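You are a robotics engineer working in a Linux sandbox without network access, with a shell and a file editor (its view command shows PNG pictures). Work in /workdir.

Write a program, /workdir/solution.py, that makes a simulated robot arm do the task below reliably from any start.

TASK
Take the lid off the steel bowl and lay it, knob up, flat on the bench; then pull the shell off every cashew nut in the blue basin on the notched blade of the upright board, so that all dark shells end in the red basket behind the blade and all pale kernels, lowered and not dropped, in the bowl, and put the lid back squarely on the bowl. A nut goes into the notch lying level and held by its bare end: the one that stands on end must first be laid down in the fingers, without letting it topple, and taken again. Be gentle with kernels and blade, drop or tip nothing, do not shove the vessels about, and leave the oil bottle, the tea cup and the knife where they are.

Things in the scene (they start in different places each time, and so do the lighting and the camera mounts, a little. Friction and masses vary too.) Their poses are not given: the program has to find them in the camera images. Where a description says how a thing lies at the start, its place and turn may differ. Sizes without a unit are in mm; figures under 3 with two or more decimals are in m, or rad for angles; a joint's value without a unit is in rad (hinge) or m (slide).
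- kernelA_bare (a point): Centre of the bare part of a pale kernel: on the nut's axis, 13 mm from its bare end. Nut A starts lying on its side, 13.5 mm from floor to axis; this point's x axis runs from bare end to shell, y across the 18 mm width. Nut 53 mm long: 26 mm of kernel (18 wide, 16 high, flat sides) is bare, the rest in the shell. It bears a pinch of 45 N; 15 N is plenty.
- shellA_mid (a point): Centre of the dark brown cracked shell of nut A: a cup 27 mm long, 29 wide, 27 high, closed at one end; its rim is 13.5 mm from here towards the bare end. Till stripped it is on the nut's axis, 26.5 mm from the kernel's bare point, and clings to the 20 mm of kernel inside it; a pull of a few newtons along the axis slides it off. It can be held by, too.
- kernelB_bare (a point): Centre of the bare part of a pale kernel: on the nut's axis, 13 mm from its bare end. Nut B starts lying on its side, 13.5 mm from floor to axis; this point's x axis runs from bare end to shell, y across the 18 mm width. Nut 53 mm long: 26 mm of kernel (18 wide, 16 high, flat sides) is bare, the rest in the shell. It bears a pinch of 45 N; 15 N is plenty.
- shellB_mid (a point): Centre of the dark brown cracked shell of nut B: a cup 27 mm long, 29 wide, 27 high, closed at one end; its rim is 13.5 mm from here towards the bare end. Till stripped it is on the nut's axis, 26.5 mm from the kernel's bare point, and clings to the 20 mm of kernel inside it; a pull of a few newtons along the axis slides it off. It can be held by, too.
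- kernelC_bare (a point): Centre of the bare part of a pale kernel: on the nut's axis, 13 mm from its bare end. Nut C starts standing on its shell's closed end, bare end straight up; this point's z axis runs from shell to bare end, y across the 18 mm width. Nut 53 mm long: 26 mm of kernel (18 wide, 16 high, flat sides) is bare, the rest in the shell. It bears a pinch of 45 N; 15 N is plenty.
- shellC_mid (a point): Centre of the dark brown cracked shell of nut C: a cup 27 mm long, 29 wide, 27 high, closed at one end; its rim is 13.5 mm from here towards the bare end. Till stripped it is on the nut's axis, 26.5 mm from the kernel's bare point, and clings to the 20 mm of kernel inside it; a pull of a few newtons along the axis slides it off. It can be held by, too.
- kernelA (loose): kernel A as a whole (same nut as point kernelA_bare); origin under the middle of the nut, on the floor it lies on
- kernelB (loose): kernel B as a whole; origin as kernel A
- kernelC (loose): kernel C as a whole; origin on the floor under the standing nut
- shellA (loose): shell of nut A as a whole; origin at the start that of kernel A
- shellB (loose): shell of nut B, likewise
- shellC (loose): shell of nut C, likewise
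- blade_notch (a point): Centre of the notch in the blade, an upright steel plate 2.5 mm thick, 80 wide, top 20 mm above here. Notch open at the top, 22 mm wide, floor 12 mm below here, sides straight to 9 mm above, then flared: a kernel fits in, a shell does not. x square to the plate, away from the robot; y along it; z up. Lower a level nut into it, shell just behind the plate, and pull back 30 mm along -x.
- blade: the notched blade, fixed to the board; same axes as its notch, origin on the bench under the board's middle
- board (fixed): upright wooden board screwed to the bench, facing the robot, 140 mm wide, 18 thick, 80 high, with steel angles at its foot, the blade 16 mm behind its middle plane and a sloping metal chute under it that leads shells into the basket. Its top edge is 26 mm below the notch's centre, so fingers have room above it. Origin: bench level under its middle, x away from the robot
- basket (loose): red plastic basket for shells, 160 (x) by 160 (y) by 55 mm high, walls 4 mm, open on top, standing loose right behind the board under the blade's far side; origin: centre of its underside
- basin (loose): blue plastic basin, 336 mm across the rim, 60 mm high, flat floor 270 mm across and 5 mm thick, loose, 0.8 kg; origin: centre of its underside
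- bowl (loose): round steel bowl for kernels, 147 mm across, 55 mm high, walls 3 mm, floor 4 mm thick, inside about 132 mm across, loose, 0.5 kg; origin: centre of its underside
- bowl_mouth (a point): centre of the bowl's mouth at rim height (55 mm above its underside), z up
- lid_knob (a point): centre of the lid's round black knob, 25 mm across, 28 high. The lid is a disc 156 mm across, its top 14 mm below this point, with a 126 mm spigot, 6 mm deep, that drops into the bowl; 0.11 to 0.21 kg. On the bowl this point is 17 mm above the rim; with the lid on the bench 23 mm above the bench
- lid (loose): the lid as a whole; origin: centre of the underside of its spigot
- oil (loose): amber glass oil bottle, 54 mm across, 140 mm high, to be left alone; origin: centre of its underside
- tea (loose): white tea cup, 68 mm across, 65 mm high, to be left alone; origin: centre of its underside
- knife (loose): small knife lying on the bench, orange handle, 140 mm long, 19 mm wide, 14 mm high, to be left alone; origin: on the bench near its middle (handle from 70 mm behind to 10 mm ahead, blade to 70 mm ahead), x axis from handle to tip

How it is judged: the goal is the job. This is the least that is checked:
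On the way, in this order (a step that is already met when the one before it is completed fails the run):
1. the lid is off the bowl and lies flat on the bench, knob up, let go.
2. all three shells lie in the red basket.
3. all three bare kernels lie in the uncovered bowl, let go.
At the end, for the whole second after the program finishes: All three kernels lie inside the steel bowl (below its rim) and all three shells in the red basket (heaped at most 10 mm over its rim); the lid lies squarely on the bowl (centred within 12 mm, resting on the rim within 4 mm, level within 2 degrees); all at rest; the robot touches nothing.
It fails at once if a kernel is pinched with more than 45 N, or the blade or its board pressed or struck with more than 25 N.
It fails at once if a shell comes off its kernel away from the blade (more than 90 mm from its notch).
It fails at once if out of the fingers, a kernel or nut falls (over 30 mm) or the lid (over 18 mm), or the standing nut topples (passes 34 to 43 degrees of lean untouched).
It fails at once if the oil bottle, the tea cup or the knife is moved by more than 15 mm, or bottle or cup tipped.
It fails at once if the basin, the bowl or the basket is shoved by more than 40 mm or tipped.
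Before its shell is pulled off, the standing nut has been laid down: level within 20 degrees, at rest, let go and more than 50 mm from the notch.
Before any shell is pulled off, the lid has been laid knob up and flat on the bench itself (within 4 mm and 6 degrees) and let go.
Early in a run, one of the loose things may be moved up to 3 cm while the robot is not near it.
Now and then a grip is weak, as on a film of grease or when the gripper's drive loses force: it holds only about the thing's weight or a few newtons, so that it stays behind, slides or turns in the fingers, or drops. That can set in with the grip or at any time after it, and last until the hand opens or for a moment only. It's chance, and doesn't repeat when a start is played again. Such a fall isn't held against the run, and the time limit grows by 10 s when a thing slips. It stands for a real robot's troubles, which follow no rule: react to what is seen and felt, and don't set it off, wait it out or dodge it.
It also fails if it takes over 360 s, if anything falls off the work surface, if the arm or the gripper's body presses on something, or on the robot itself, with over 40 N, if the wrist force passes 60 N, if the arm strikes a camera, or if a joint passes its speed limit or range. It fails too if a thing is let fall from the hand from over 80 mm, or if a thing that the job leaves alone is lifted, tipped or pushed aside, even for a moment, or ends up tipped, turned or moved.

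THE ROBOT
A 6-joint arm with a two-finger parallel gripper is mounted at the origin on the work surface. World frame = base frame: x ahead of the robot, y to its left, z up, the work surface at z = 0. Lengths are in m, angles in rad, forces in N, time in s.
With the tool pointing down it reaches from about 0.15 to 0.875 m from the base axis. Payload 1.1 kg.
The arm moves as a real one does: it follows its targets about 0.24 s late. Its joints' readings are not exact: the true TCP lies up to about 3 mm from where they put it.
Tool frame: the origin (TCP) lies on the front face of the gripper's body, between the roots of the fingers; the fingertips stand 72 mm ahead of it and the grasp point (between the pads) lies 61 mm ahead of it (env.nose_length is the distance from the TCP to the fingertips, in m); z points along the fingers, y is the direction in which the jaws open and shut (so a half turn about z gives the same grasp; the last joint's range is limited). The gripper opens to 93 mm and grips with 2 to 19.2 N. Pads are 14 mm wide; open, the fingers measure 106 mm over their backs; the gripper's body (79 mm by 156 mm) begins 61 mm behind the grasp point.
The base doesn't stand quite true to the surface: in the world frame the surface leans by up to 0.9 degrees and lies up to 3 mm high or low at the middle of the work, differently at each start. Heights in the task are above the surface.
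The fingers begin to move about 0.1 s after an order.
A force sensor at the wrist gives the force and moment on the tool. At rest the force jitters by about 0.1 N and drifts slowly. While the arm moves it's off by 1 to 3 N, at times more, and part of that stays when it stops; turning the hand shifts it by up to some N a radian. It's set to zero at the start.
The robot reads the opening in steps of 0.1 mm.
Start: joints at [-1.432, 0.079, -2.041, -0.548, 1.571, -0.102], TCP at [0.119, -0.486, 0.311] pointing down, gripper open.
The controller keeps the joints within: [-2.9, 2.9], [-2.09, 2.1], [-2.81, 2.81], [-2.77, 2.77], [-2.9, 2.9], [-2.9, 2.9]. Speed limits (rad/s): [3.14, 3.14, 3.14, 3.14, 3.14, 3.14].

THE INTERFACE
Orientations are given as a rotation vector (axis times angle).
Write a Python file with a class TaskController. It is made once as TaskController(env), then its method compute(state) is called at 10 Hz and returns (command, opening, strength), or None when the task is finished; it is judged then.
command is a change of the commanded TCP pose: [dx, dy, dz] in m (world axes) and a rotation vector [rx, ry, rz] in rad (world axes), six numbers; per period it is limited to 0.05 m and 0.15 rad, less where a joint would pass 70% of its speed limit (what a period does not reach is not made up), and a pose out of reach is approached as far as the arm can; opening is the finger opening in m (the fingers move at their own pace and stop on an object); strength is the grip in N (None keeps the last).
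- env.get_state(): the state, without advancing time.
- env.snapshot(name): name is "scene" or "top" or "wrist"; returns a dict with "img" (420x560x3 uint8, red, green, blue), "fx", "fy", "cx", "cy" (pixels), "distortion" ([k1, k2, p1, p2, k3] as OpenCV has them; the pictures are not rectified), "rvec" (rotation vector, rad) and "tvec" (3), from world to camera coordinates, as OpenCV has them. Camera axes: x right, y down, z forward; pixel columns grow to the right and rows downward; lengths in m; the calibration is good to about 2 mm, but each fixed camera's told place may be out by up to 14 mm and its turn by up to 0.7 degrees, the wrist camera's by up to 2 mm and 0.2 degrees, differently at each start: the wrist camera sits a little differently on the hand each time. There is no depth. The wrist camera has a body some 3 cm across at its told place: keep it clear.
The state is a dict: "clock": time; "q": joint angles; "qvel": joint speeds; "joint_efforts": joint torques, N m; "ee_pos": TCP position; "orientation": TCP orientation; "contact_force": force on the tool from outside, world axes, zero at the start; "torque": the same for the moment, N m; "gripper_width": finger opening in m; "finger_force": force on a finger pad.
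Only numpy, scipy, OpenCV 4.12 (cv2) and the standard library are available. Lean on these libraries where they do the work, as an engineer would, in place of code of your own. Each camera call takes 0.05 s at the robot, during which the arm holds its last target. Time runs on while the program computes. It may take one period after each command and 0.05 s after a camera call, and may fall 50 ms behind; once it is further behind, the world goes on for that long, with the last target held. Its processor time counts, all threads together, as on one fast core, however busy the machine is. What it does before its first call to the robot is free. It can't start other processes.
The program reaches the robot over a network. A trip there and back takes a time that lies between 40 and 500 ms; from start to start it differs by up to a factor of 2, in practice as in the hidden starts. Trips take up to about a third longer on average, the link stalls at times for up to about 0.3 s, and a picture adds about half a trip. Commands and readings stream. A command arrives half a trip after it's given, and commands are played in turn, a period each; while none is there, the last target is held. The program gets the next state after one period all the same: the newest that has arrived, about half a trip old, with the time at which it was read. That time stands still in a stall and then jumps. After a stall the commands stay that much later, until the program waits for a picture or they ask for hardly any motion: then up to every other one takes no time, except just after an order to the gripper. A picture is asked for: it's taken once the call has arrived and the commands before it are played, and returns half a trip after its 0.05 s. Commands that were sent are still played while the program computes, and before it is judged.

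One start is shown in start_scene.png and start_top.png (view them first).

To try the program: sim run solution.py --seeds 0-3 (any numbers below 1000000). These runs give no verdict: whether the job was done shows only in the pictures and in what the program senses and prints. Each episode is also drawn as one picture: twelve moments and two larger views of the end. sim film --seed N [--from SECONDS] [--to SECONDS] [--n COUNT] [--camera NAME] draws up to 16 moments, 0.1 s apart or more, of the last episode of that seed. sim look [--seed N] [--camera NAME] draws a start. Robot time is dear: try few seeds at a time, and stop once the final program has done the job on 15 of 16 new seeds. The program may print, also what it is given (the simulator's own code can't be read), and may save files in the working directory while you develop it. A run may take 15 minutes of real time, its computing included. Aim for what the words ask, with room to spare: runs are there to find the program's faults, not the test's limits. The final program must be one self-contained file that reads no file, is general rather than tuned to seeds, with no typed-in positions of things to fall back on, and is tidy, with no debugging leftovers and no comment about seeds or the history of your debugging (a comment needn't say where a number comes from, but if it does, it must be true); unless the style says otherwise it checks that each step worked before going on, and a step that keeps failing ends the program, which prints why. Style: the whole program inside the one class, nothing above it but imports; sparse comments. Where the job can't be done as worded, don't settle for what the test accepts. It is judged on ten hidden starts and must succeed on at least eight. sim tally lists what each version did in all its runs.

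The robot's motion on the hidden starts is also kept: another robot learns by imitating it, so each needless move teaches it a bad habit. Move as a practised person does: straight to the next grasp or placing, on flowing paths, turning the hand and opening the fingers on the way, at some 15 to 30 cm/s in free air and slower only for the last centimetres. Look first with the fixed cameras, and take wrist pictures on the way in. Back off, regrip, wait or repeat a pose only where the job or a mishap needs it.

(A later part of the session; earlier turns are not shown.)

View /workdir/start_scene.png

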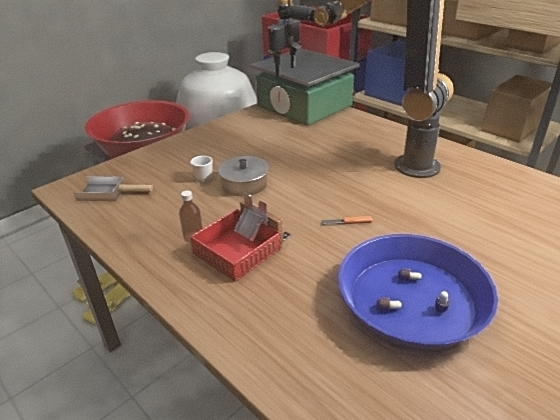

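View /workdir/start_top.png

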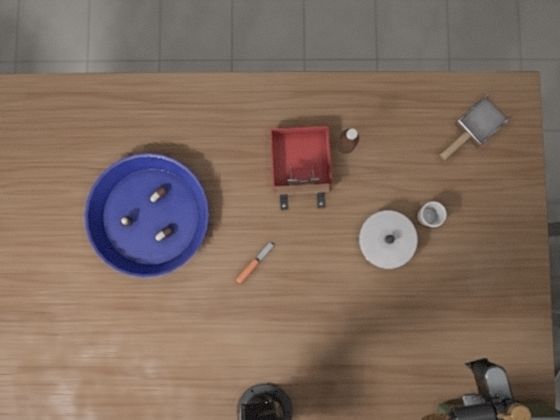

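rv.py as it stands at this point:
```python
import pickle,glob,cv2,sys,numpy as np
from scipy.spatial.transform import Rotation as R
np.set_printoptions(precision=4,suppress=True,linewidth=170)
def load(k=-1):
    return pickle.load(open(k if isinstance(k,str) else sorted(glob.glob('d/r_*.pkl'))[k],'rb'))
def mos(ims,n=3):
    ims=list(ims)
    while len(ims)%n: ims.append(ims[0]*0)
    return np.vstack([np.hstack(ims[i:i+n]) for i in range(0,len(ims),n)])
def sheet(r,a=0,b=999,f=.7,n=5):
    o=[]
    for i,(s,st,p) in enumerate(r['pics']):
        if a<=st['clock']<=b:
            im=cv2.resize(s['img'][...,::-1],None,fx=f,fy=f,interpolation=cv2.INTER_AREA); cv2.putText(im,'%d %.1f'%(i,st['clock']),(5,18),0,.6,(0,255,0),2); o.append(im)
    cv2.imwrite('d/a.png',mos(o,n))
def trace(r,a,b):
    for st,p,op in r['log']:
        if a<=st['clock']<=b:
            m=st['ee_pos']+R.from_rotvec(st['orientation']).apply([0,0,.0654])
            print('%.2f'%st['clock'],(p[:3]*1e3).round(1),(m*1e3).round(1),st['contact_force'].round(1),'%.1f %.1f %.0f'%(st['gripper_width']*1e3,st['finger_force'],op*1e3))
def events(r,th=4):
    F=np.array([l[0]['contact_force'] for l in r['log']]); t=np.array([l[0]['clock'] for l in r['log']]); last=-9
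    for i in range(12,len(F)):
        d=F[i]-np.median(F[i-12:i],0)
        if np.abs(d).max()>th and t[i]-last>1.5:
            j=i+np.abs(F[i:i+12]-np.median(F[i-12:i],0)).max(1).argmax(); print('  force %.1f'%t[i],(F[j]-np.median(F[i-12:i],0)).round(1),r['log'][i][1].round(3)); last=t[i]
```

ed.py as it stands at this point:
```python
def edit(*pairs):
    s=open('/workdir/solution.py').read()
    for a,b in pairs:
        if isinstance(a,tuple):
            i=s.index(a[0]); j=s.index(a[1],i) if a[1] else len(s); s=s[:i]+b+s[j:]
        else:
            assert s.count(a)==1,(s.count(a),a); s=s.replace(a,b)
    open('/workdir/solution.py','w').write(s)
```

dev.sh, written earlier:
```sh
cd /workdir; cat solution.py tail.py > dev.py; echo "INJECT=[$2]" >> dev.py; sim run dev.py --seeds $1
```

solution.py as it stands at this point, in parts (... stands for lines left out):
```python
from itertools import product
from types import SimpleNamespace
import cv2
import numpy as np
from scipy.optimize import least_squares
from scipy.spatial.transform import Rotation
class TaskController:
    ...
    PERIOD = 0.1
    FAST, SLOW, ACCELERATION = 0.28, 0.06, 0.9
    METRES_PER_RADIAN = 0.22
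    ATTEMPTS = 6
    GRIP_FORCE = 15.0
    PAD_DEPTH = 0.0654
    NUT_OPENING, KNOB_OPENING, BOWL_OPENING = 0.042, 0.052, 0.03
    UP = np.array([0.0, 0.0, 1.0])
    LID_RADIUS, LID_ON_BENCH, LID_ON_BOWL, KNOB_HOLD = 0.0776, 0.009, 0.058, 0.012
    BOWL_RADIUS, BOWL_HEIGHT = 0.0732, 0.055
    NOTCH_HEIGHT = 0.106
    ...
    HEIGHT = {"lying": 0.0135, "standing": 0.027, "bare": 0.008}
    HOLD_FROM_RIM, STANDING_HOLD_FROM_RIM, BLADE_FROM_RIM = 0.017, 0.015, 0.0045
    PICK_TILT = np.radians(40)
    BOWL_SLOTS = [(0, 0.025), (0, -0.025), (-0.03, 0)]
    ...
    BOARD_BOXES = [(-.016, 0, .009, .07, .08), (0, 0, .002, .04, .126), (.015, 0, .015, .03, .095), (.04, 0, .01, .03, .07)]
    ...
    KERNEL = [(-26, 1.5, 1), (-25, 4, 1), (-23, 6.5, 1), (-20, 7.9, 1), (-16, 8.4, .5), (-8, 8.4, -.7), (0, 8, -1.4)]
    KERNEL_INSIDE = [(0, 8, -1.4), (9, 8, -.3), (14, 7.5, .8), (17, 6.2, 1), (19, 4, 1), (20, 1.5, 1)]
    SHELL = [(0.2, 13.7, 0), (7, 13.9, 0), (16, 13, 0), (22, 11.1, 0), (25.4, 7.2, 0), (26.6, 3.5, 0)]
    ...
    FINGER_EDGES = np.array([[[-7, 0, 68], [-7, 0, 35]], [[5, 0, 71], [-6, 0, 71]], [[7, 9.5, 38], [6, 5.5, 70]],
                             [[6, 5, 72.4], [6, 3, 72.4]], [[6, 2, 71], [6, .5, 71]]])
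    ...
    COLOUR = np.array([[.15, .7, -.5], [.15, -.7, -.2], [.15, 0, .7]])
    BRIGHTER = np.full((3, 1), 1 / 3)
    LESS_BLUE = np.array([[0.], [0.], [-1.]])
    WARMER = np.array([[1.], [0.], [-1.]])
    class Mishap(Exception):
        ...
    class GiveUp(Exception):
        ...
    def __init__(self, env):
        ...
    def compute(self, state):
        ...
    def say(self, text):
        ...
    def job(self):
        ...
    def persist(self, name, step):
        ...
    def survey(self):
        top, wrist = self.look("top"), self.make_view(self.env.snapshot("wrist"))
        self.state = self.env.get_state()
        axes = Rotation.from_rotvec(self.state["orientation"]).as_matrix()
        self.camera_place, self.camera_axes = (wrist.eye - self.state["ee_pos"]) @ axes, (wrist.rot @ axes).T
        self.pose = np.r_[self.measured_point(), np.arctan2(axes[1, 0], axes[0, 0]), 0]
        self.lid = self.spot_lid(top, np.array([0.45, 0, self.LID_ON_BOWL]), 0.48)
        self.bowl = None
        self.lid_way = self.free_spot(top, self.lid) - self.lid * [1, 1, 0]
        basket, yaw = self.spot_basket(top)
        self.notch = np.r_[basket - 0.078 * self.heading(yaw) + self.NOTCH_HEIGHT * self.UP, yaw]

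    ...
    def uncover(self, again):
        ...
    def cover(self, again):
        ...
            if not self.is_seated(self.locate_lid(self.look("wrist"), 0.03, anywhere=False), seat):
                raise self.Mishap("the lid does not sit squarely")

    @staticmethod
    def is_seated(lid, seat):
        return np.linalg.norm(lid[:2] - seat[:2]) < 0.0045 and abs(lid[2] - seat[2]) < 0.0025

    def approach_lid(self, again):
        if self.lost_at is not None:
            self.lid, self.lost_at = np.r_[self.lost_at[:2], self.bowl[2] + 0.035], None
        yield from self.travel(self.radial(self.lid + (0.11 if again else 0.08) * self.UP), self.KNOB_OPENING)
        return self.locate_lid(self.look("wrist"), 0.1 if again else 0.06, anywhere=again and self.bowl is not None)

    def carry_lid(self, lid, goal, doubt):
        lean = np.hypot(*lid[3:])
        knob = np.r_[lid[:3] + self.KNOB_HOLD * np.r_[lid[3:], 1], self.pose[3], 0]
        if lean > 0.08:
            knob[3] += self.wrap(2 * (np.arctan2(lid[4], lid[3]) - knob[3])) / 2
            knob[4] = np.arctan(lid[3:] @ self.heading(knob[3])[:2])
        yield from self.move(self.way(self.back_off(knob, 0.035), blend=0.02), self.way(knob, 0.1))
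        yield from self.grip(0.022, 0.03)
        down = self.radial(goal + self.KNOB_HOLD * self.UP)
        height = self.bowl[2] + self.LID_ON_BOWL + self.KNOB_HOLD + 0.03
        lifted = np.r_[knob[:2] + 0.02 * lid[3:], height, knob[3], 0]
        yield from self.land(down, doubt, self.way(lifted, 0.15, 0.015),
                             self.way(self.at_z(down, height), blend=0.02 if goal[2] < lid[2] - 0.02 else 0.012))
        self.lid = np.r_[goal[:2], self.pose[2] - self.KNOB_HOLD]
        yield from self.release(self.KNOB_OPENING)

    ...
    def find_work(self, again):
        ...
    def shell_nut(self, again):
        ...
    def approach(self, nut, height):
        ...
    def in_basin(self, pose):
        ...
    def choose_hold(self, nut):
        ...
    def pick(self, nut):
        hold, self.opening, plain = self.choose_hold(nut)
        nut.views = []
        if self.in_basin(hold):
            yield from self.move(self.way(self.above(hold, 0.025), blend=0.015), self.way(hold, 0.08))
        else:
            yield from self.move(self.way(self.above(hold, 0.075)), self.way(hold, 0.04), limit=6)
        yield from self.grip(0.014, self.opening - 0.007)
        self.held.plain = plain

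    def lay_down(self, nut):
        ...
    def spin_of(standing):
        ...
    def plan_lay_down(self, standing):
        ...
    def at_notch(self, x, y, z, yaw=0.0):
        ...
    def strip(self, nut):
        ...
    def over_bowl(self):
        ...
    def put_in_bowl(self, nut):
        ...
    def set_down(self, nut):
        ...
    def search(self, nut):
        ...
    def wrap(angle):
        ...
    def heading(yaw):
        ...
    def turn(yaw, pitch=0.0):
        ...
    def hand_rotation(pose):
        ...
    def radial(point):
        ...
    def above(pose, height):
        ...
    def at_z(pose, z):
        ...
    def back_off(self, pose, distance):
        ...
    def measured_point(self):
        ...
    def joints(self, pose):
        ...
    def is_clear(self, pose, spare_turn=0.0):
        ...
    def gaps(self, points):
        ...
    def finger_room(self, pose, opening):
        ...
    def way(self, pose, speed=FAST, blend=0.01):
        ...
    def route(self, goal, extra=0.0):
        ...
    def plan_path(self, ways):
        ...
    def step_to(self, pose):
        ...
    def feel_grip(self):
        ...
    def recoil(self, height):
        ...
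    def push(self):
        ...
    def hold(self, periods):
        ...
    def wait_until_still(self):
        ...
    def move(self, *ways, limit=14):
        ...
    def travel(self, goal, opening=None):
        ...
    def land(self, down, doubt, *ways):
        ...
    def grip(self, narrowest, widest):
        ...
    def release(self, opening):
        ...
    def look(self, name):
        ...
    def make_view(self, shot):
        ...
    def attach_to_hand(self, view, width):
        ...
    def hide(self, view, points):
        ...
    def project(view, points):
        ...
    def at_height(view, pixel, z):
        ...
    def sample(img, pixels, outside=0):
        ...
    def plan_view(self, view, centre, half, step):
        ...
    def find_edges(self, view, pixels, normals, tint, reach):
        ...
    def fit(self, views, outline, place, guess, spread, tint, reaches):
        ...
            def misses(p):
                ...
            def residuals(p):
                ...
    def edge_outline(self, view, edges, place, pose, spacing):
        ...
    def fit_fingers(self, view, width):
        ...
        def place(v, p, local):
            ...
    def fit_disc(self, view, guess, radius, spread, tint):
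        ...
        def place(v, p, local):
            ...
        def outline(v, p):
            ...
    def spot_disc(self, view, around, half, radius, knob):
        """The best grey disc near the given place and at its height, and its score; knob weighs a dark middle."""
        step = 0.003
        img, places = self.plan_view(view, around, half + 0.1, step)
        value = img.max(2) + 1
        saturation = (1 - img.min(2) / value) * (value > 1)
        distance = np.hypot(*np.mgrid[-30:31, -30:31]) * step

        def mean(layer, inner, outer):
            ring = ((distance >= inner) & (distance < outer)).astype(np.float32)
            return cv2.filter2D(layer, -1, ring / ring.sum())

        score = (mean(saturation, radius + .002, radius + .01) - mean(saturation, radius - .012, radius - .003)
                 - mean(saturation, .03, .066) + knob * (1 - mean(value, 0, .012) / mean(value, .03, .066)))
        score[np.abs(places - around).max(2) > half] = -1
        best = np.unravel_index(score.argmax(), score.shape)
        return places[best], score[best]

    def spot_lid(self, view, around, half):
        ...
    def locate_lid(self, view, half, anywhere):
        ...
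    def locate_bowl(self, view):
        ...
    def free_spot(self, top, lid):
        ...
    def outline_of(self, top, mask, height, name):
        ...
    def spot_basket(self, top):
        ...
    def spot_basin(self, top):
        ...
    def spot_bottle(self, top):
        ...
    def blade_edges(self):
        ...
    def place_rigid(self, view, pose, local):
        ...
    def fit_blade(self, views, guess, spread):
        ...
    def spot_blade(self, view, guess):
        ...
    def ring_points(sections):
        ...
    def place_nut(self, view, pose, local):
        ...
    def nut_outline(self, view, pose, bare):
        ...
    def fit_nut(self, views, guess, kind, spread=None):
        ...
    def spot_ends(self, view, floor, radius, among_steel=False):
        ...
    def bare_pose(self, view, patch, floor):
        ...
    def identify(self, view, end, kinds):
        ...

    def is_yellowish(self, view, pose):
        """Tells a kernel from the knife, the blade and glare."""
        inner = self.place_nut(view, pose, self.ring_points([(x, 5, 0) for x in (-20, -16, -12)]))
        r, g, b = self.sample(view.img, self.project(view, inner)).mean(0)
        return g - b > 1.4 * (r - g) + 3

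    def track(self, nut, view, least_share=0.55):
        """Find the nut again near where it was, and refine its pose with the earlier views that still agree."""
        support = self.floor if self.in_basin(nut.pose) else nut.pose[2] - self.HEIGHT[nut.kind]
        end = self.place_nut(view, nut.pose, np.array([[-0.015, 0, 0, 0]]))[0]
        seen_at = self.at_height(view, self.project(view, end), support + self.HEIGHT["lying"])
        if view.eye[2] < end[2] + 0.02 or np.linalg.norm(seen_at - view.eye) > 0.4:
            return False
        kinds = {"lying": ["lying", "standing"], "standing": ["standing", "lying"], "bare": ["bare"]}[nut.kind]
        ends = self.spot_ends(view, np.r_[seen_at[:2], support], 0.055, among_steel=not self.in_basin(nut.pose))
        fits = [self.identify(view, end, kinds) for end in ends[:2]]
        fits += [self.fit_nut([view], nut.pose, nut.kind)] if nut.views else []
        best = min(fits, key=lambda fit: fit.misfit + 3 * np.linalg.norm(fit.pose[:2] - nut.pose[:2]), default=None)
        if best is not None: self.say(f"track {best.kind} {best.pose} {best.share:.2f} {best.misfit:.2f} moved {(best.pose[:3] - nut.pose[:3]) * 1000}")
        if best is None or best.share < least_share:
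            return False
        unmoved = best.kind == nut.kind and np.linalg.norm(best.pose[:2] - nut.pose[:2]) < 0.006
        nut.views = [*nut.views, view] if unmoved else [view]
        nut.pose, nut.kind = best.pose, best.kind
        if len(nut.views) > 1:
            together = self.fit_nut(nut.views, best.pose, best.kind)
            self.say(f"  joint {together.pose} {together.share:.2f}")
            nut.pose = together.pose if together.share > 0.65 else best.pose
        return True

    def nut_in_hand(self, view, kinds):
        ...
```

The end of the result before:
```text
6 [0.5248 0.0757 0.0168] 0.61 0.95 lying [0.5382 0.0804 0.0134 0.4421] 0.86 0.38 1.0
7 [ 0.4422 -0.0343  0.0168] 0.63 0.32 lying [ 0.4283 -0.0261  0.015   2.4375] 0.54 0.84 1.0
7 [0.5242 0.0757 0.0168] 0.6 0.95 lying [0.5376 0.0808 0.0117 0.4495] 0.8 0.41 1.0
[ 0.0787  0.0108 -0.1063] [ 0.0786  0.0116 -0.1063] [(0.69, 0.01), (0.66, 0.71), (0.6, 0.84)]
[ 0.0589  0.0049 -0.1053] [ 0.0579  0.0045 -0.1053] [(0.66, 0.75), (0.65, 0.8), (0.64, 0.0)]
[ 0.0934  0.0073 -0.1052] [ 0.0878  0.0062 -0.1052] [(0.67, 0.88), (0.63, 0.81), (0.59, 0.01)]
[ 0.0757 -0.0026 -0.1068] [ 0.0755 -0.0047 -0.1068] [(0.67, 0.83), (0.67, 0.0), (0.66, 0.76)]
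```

```bash
cd /workdir; sed -i 's/least_share=0.55/least_share=0.6/' solution.py; cat > dv.sh <<'E'
sh dev.sh "$@" > o.txt; cut -c1-150 o.txt | grep -v -e ' joint ' -e ' bowl \[' -e drawn
E
sh dv.sh 11 "(1,far(.04)),(4,pull(.018))"; sh dv.sh 12 "(2,far(.2)),(5,pull(.16))"
```

```text
seed 11: ran (10.86 s, 0.12 s of it while the program computed)
  peaks (forces smoothed over 0.04 s; joint_speed as a share of its limit): {'wrist_N': 5.38, 'joint_speed': 0.19}
  printed:
       2.6 s  lid [ 0.5233 -0.3692  0.0554 -0.0001  0.0007] 0.93
       4.4 s  grip 0.0246 15.0
       4.9 s  INJECT [ 0.4612 -0.3704  0.0974 -0.6969  0.    ]
       6.0 s  taking the lid off: it slipped out of the fingers
       7.2 s  lid [ 0.4668 -0.4792  0.0058  0.      0.    ] 0.00
       7.2 s  taking the lid off: the lid's rim is not to be made out
       7.8 s  lid [ 0.4623 -0.471   0.0357 -0.147  -0.2851] 0.12
       7.8 s  taking the lid off: the lid's rim is not to be made out
       8.3 s  lid [ 0.4584 -0.4727  0.0462 -0.2529 -0.4744] 0.10
       8.3 s  taking the lid off: the lid's rim is not to be made out
       8.8 s  lid [ 0.4581 -0.4717  0.0462 -0.2579 -0.4597] 0.10
       8.8 s  taking the lid off: the lid's rim is not to be made out
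       9.2 s  lid [ 0.4626 -0.47    0.056  -0.0016 -0.0003] 0.15
       9.2 s  taking the lid off: the lid's rim is not to be made out
       9.2 s  giving up: taking the lid off failed 6 times
    d/r_1799225934403.pkl
1 run
seed 12: ran (102.34 s, 0.86 s of it while the program computed)
  peaks (forces smoothed over 0.04 s; joint_speed as a share of its limit): {'wrist_N': 11.69, 'joint_speed': 0.49}
  printed:
       2.6 s  lid [ 0.5018 -0.3588  0.0592 -0.0005 -0.0002] 0.99
       4.4 s  grip 0.0246 15.0
       8.2 s  taking the lid off: ok
      10.6 s  finding the blade and the nuts: ok
      13.3 s  track standing [ 0.554   0.3186  0.0326  0.      1.5709  0.676  -0.8032] 0.89 0.23 moved [-1.7311  6.8211  0.3844]
      13.3 s  track lying [ 0.4574  0.2778  0.016   1.7518  0.0016 -0.9649  0.1988] 0.94 0.30 moved [-1.0564 -2.7833 -2.756 ]
      15.0 s  grip 0.0179 15.0
      16.7 s  INJECT [0.5274 0.0683 0.1542 0.36   0.    ]
      17.2 s  held lying -2.7 -5.8 -5.0 0.03 -0.37 0.28
      17.2 s  shelling a nut: the nut lies askew in the fingers
      17.9 s  shelling a nut: it slipped out of the fingers
      20.6 s  track lying [ 0.5389  0.0821  0.0108  0.3879  0.0002 -1.0335 -0.1331] 0.84 0.31 moved [ 0.2235  1.0154 -1.9431]
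      23.7 s  grip 0.0524 15.0
      30.6 s  track lying [ 0.4607  0.3897  0.0159 -1.8366 -0.0003 -0.9093  0.0732] 1.00 0.11 moved [-2.6012  5.4741 -2.8485]
      30.6 s  track standing [ 0.554   0.3186  0.0326  0.      1.5709  0.676  -0.8032] 0.00 2.00 moved [0. 0. 0.]
      30.6 s  track lying [ 0.453   0.2759  0.0152  0.69    0.0009 -0.9205  0.1039] 0.97 0.22 moved [-5.4559 -4.6166 -0.7516]
      32.5 s  grip 0.0179 15.0
      34.2 s  held lying 0.5 1.5 1.1 0.01 -0.03 0.85
      38.3 s  held bare 2.1 -1.4 1.2 -0.03 -0.06 0.95
      40.2 s  shelling a nut: ok
      43.8 s  track standing [ 0.5534  0.3194  0.0335  0.      1.5708  0.6851 -1.083 ] 0.91 0.19 moved [-0.6118  0.822   0.8602]
      43.8 s  track lying [ 0.4609  0.3908  0.0156 -1.851  -0.0006 -1.0651  0.0517] 1.00 0.08 moved [ 0.1689  1.0899 -0.2445]
      45.7 s  grip 0.0179 15.0
      48.3 s  held lying -0.5 1.4 0.2 0.01 -0.03 0.87
      51.4 s  INJECT [ 0.499  -0.1712  0.1295 -0.2243  0.    ]
      52.4 s  shelling a nut: it slipped out of the fingers
      56.2 s  track bare [ 0.5187 -0.124   0.005  -0.2133 -0.0005  0.8919  0.0169] 1.00 0.09 moved [ 1.4923  0.2118 -0.3048]
      59.4 s  grip 0.0459 15.0
      67.0 s  track standing [ 0.5533  0.3219  0.0348  0.      1.5695  0.7126 -0.2949] 0.78 0.39 moved [ 0.9361  2.91   -0.7163]
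      67.0 s  track bare [ 0.4644  0.3833  0.0116  0.6903 -0.0004  0.978  -0.0773] 1.00 0.19 moved [ 1.0495 -0.9428  1.0595]
      68.6 s  grip 0.0178 15.0
      72.2 s  held bare 1.5 1.3 1.9 -0.01 -0.10 0.98
      74.1 s  shelling a nut: ok
      77.8 s  track standing [ 0.5565  0.3207  0.0318  0.      1.57    0.857  -0.851 ] 0.89 0.25 moved [ 4.053   1.6849 -3.6633]
      79.9 s  grip 0.0184 14.9
      84.1 s  track lying [0.4836 0.3657 0.0158 1.8305 0.001  0.9551 0.2189] 0.99 0.11 moved [ 0.1352  0.7609 -0.2313]
      85.7 s  grip 0.0179 15.0
      88.2 s  held lying 1.2 1.1 1.5 -0.03 -0.03 0.83
      92.2 s  held bare 1.8 -0.7 1.2 -0.01 -0.06 0.98
      94.1 s  shelling a nut: ok
      95.5 s  lid [ 0.3016 -0.3632  0.0084 -0.0003  0.0003] 1.00
      97.3 s  grip 0.0246 15.0
     100.5 s  lid [ 0.501  -0.359   0.0592 -0.0009  0.0002] 1.00
     100.5 s  putting the lid on: ok
     100.5 s  done
    d/r_1799226012715.pkl
1 run
```

```bash
cd /workdir; python3 -c "
from rv import *
r=load(-2); sheet(r,5,7.9,f=.7); r=load(-1); events(r,5)"; sim film --seed 11 --from 4.8 --to 7.5 --n 8
```

View /workdir/d/a.png

```text
  force 7.9 [-1.3  1.7  9.4] [ 0.302 -0.363  0.02  -0.877  0.   ]
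  force 73.9 [-1.4  1.  10.6] [ 0.487 -0.379  0.014 -0.621  0.   ]
  force 97.5 [-1.   0.8  5.5] [ 0.302 -0.364  0.051 -0.877  0.   ]
picture: /workdir/pics/part_1_11.png
```

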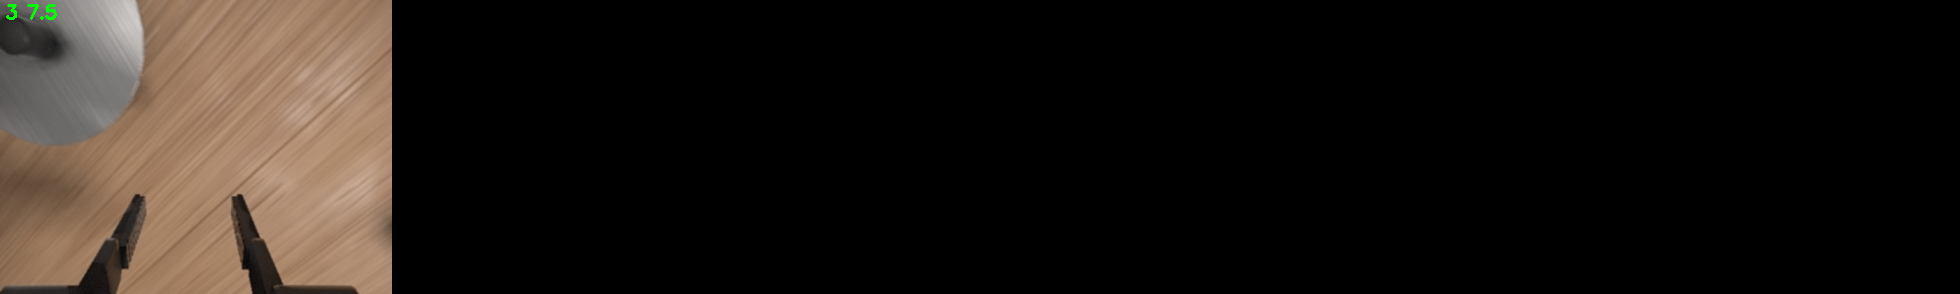

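```bash
cd /workdir; python3 - <<'E'
from ed import edit
edit(
(("    def approach_lid(","    def carry_lid("),'''    def approach_lid(self, again):
        if self.lost_at is not None:
            between = np.r_[(self.lid[:2] + self.lost_at[:2]) / 2, 0.04]
            yield from self.travel(self.radial(between + 0.2 * self.UP), self.KNOB_OPENING)
            yield from self.wait_until_still()
            self.lid = self.spot_lid(self.look("wrist"), between, 0.2)
        yield from self.travel(self.radial(self.lid + (0.1 if again else 0.08) * self.UP), self.KNOB_OPENING)
        self.lost_at = self.lid
        lid = self.locate_lid(self.look("wrist"), 0.06, anywhere=again and self.bowl is not None)
        self.lost_at = None
        return lid

'''),
('''        value = img.max(2) + 1
        saturation = (1 - img.min(2) / value) * (value > 1)
''','''        img[self.sample(view.hidden, self.project(view, places), 1) > 0] = np.median(view.img[::8, ::8], axis=(0, 1))
        value = img.max(2) + 1
        saturation = 1 - img.min(2) / value
'''),
("        self.held.plain = plain\n",'        self.held.plain, self.held.doubtful = plain, nut.kind == "bare"\n'),
("        self.lid = self.spot_lid(top, np.array([0.45, 0, self.LID_ON_BOWL]), 0.48)\n","        self.lid = self.spot_lid(top, np.array([0.5, 0, self.LID_ON_BOWL]), 0.48)\n"),
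)
E
sh dv.sh 11 "(1,far(.04)),(4,pull(.018))"; sh dv.sh 13 "(1,far(.075)),(5,lambda s:s.pose[4]<0),(7,far(.14))"
```

```text
seed 11: ran (56.13 s, 0.8 s of it while the program computed)
  peaks (forces smoothed over 0.04 s; joint_speed as a share of its limit): {'wrist_N': 6.84, 'joint_speed': 0.35}
  printed:
       2.6 s  lid [ 0.5233 -0.3693  0.0556 -0.0002  0.0007] 0.94
       4.4 s  grip 0.0246 15.0
       4.9 s  INJECT [ 0.4612 -0.3705  0.0976 -0.6956  0.    ]
       6.0 s  taking the lid off: it slipped out of the fingers
       9.2 s  lid [ 0.491  -0.3688  0.0609  0.1274  0.0309] 1.00
      11.6 s  grip 0.0247 14.9
      15.8 s  taking the lid off: ok
      18.1 s  finding the blade and the nuts: ok
      20.9 s  track lying [ 0.4963  0.2869  0.0108 -2.854   0.0011 -1.2398  0.1776] 0.97 0.28 moved [10.4431 -1.5966 -9.9268]
      20.9 s  track standing [ 0.5865  0.2621  0.0311  0.      1.5702 -0.8341 -1.6942] 0.89 0.27 moved [11.0008  2.5163 -3.128 ]
      20.9 s  track lying [ 0.5629  0.3704  0.0147  1.0493  0.0009 -1.0511  0.0674] 0.89 0.34 moved [ 7.3178 -5.2252 -5.9566]
      22.7 s  grip 0.0179 15.0
      24.8 s  held lying -0.3 2.5 0.9 -0.01 -0.02 0.87
      28.8 s  held bare 0.8 -0.2 0.6 -0.01 -0.05 0.96
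      30.5 s  shelling a nut: ok
      35.1 s  track standing [ 0.5854  0.2604  0.0285  0.      1.57   -0.8496 -1.1599] 0.97 0.15 moved [-1.0741 -1.6573 -2.5304]
      35.1 s  track lying [ 0.4968  0.2883  0.0137 -2.8295  0.0012 -1.1595  0.2868] 0.97 0.12 moved [0.5146 1.4192 2.9884]
      37.0 s  grip 0.0190 13.7
      40.4 s  held lying 1.0 -0.1 0.8 0.13 -0.02 0.92
      42.0 s  INJECT [ 0.5756 -0.0286  0.1055  0.0797  0.    ]
      43.0 s  shelling a nut: it slipped out of the fingers
      54.4 s  giving up: the dropped nut is nowhere to be seen
    d/r_1799226083054.pkl
1 run
seed 13: ran (98.91 s, 0.93 s of it while the program computed)
  peaks (forces smoothed over 0.04 s; joint_speed as a share of its limit): {'wrist_N': 5.77, 'joint_speed': 0.48}
  printed:
       3.1 s  lid [ 0.563  -0.3253  0.0562 -0.0004 -0.0002] 1.00
       5.1 s  grip 0.0246 15.0
       5.8 s  INJECT [ 0.4741 -0.3271  0.0982 -0.6046  0.    ]
       7.1 s  taking the lid off: it slipped out of the fingers
      10.6 s  lid [ 0.5082 -0.3271  0.063  -0.0181 -0.0076] 1.00
      12.7 s  grip 0.0246 15.0
      16.2 s  taking the lid off: ok
      18.2 s  finding the blade and the nuts: ok
      21.2 s  track lying [ 0.624   0.3175  0.0171  0.4479  0.0012 -0.9154  0.2005] 1.00 0.18 moved [-8.9934 -8.2352 -0.425 ]
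      23.5 s  grip 0.0179 14.9
      25.5 s  held lying 1.1 -0.8 0.6 0.01 -0.02 1.00
      29.3 s  held bare 1.3 -1.6 0.5 -0.01 -0.03 0.95
      31.3 s  shelling a nut: ok
      34.6 s  track lying [ 0.5749  0.2344  0.0189  1.6338 -0.0002 -0.9057  0.0106] 0.99 0.11 moved [  1.8216 -10.2093   1.405 ]
      36.6 s  grip 0.0179 15.0
      38.9 s  held lying 0.4 2.0 1.3 0.03 -0.01 0.93
      42.7 s  held bare 2.2 -1.7 1.2 0.01 -0.04 0.91
      44.7 s  shelling a nut: ok
      48.0 s  track standing [ 0.5089  0.325   0.0355 -0.      1.5702  0.7752 -0.7508] 0.79 0.40 moved [ 1.9714 -5.9523  4.4911]
      49.9 s  track standing [ 0.5096  0.3263  0.0343 -0.      1.5699  0.0533 -1.5779] 0.94 0.17 moved [ 0.6809  1.319  -1.2175]
      52.2 s  grip 0.0180 15.0
      53.1 s  INJECT [ 0.5331  0.3223  0.0627  1.357  -0.0633]
      54.2 s  shelling a nut: it slipped out of the fingers
      58.7 s  track standing [ 0.5349  0.3485  0.0333  0.      1.5708  0.4253 -1.3916] 0.85 0.27 moved [2.8302 0.2589 3.985 ]
      61.1 s  grip 0.0179 14.9
      65.2 s  track lying [ 0.5841  0.258   0.0203 -1.0549 -0.0012  0.0671 -0.1995] 0.96 0.25 moved [-0.1285 -2.0788  1.3842]
      67.2 s  grip 0.0159 15.0
      68.2 s  INJECT [ 0.5826  0.1326  0.1364 -0.5977  0.    ]
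      69.3 s  shelling a nut: it slipped out of the fingers
      80.1 s  track lying [ 0.6048  0.2601  0.0196  0.8271  0.0017 -0.0304  0.406 ] 1.00 0.13 moved [-0.2104  0.5632  0.8037]
      82.2 s  grip 0.0159 14.9
      84.1 s  held lying 1.2 0.6 1.3 0.02 -0.02 0.92
      87.9 s  held bare 1.8 -0.6 1.3 0.01 -0.02 0.93
      90.0 s  shelling a nut: ok
      91.5 s  lid [ 0.3622 -0.3292  0.0095 -0.      0.0005] 1.00
      93.6 s  grip 0.0246 15.0
      96.9 s  lid [ 0.5624 -0.3261  0.0562 -0.0003  0.0001] 1.00
      96.9 s  putting the lid on: ok
      96.9 s  done
    d/r_1799226154062.pkl
1 run
```

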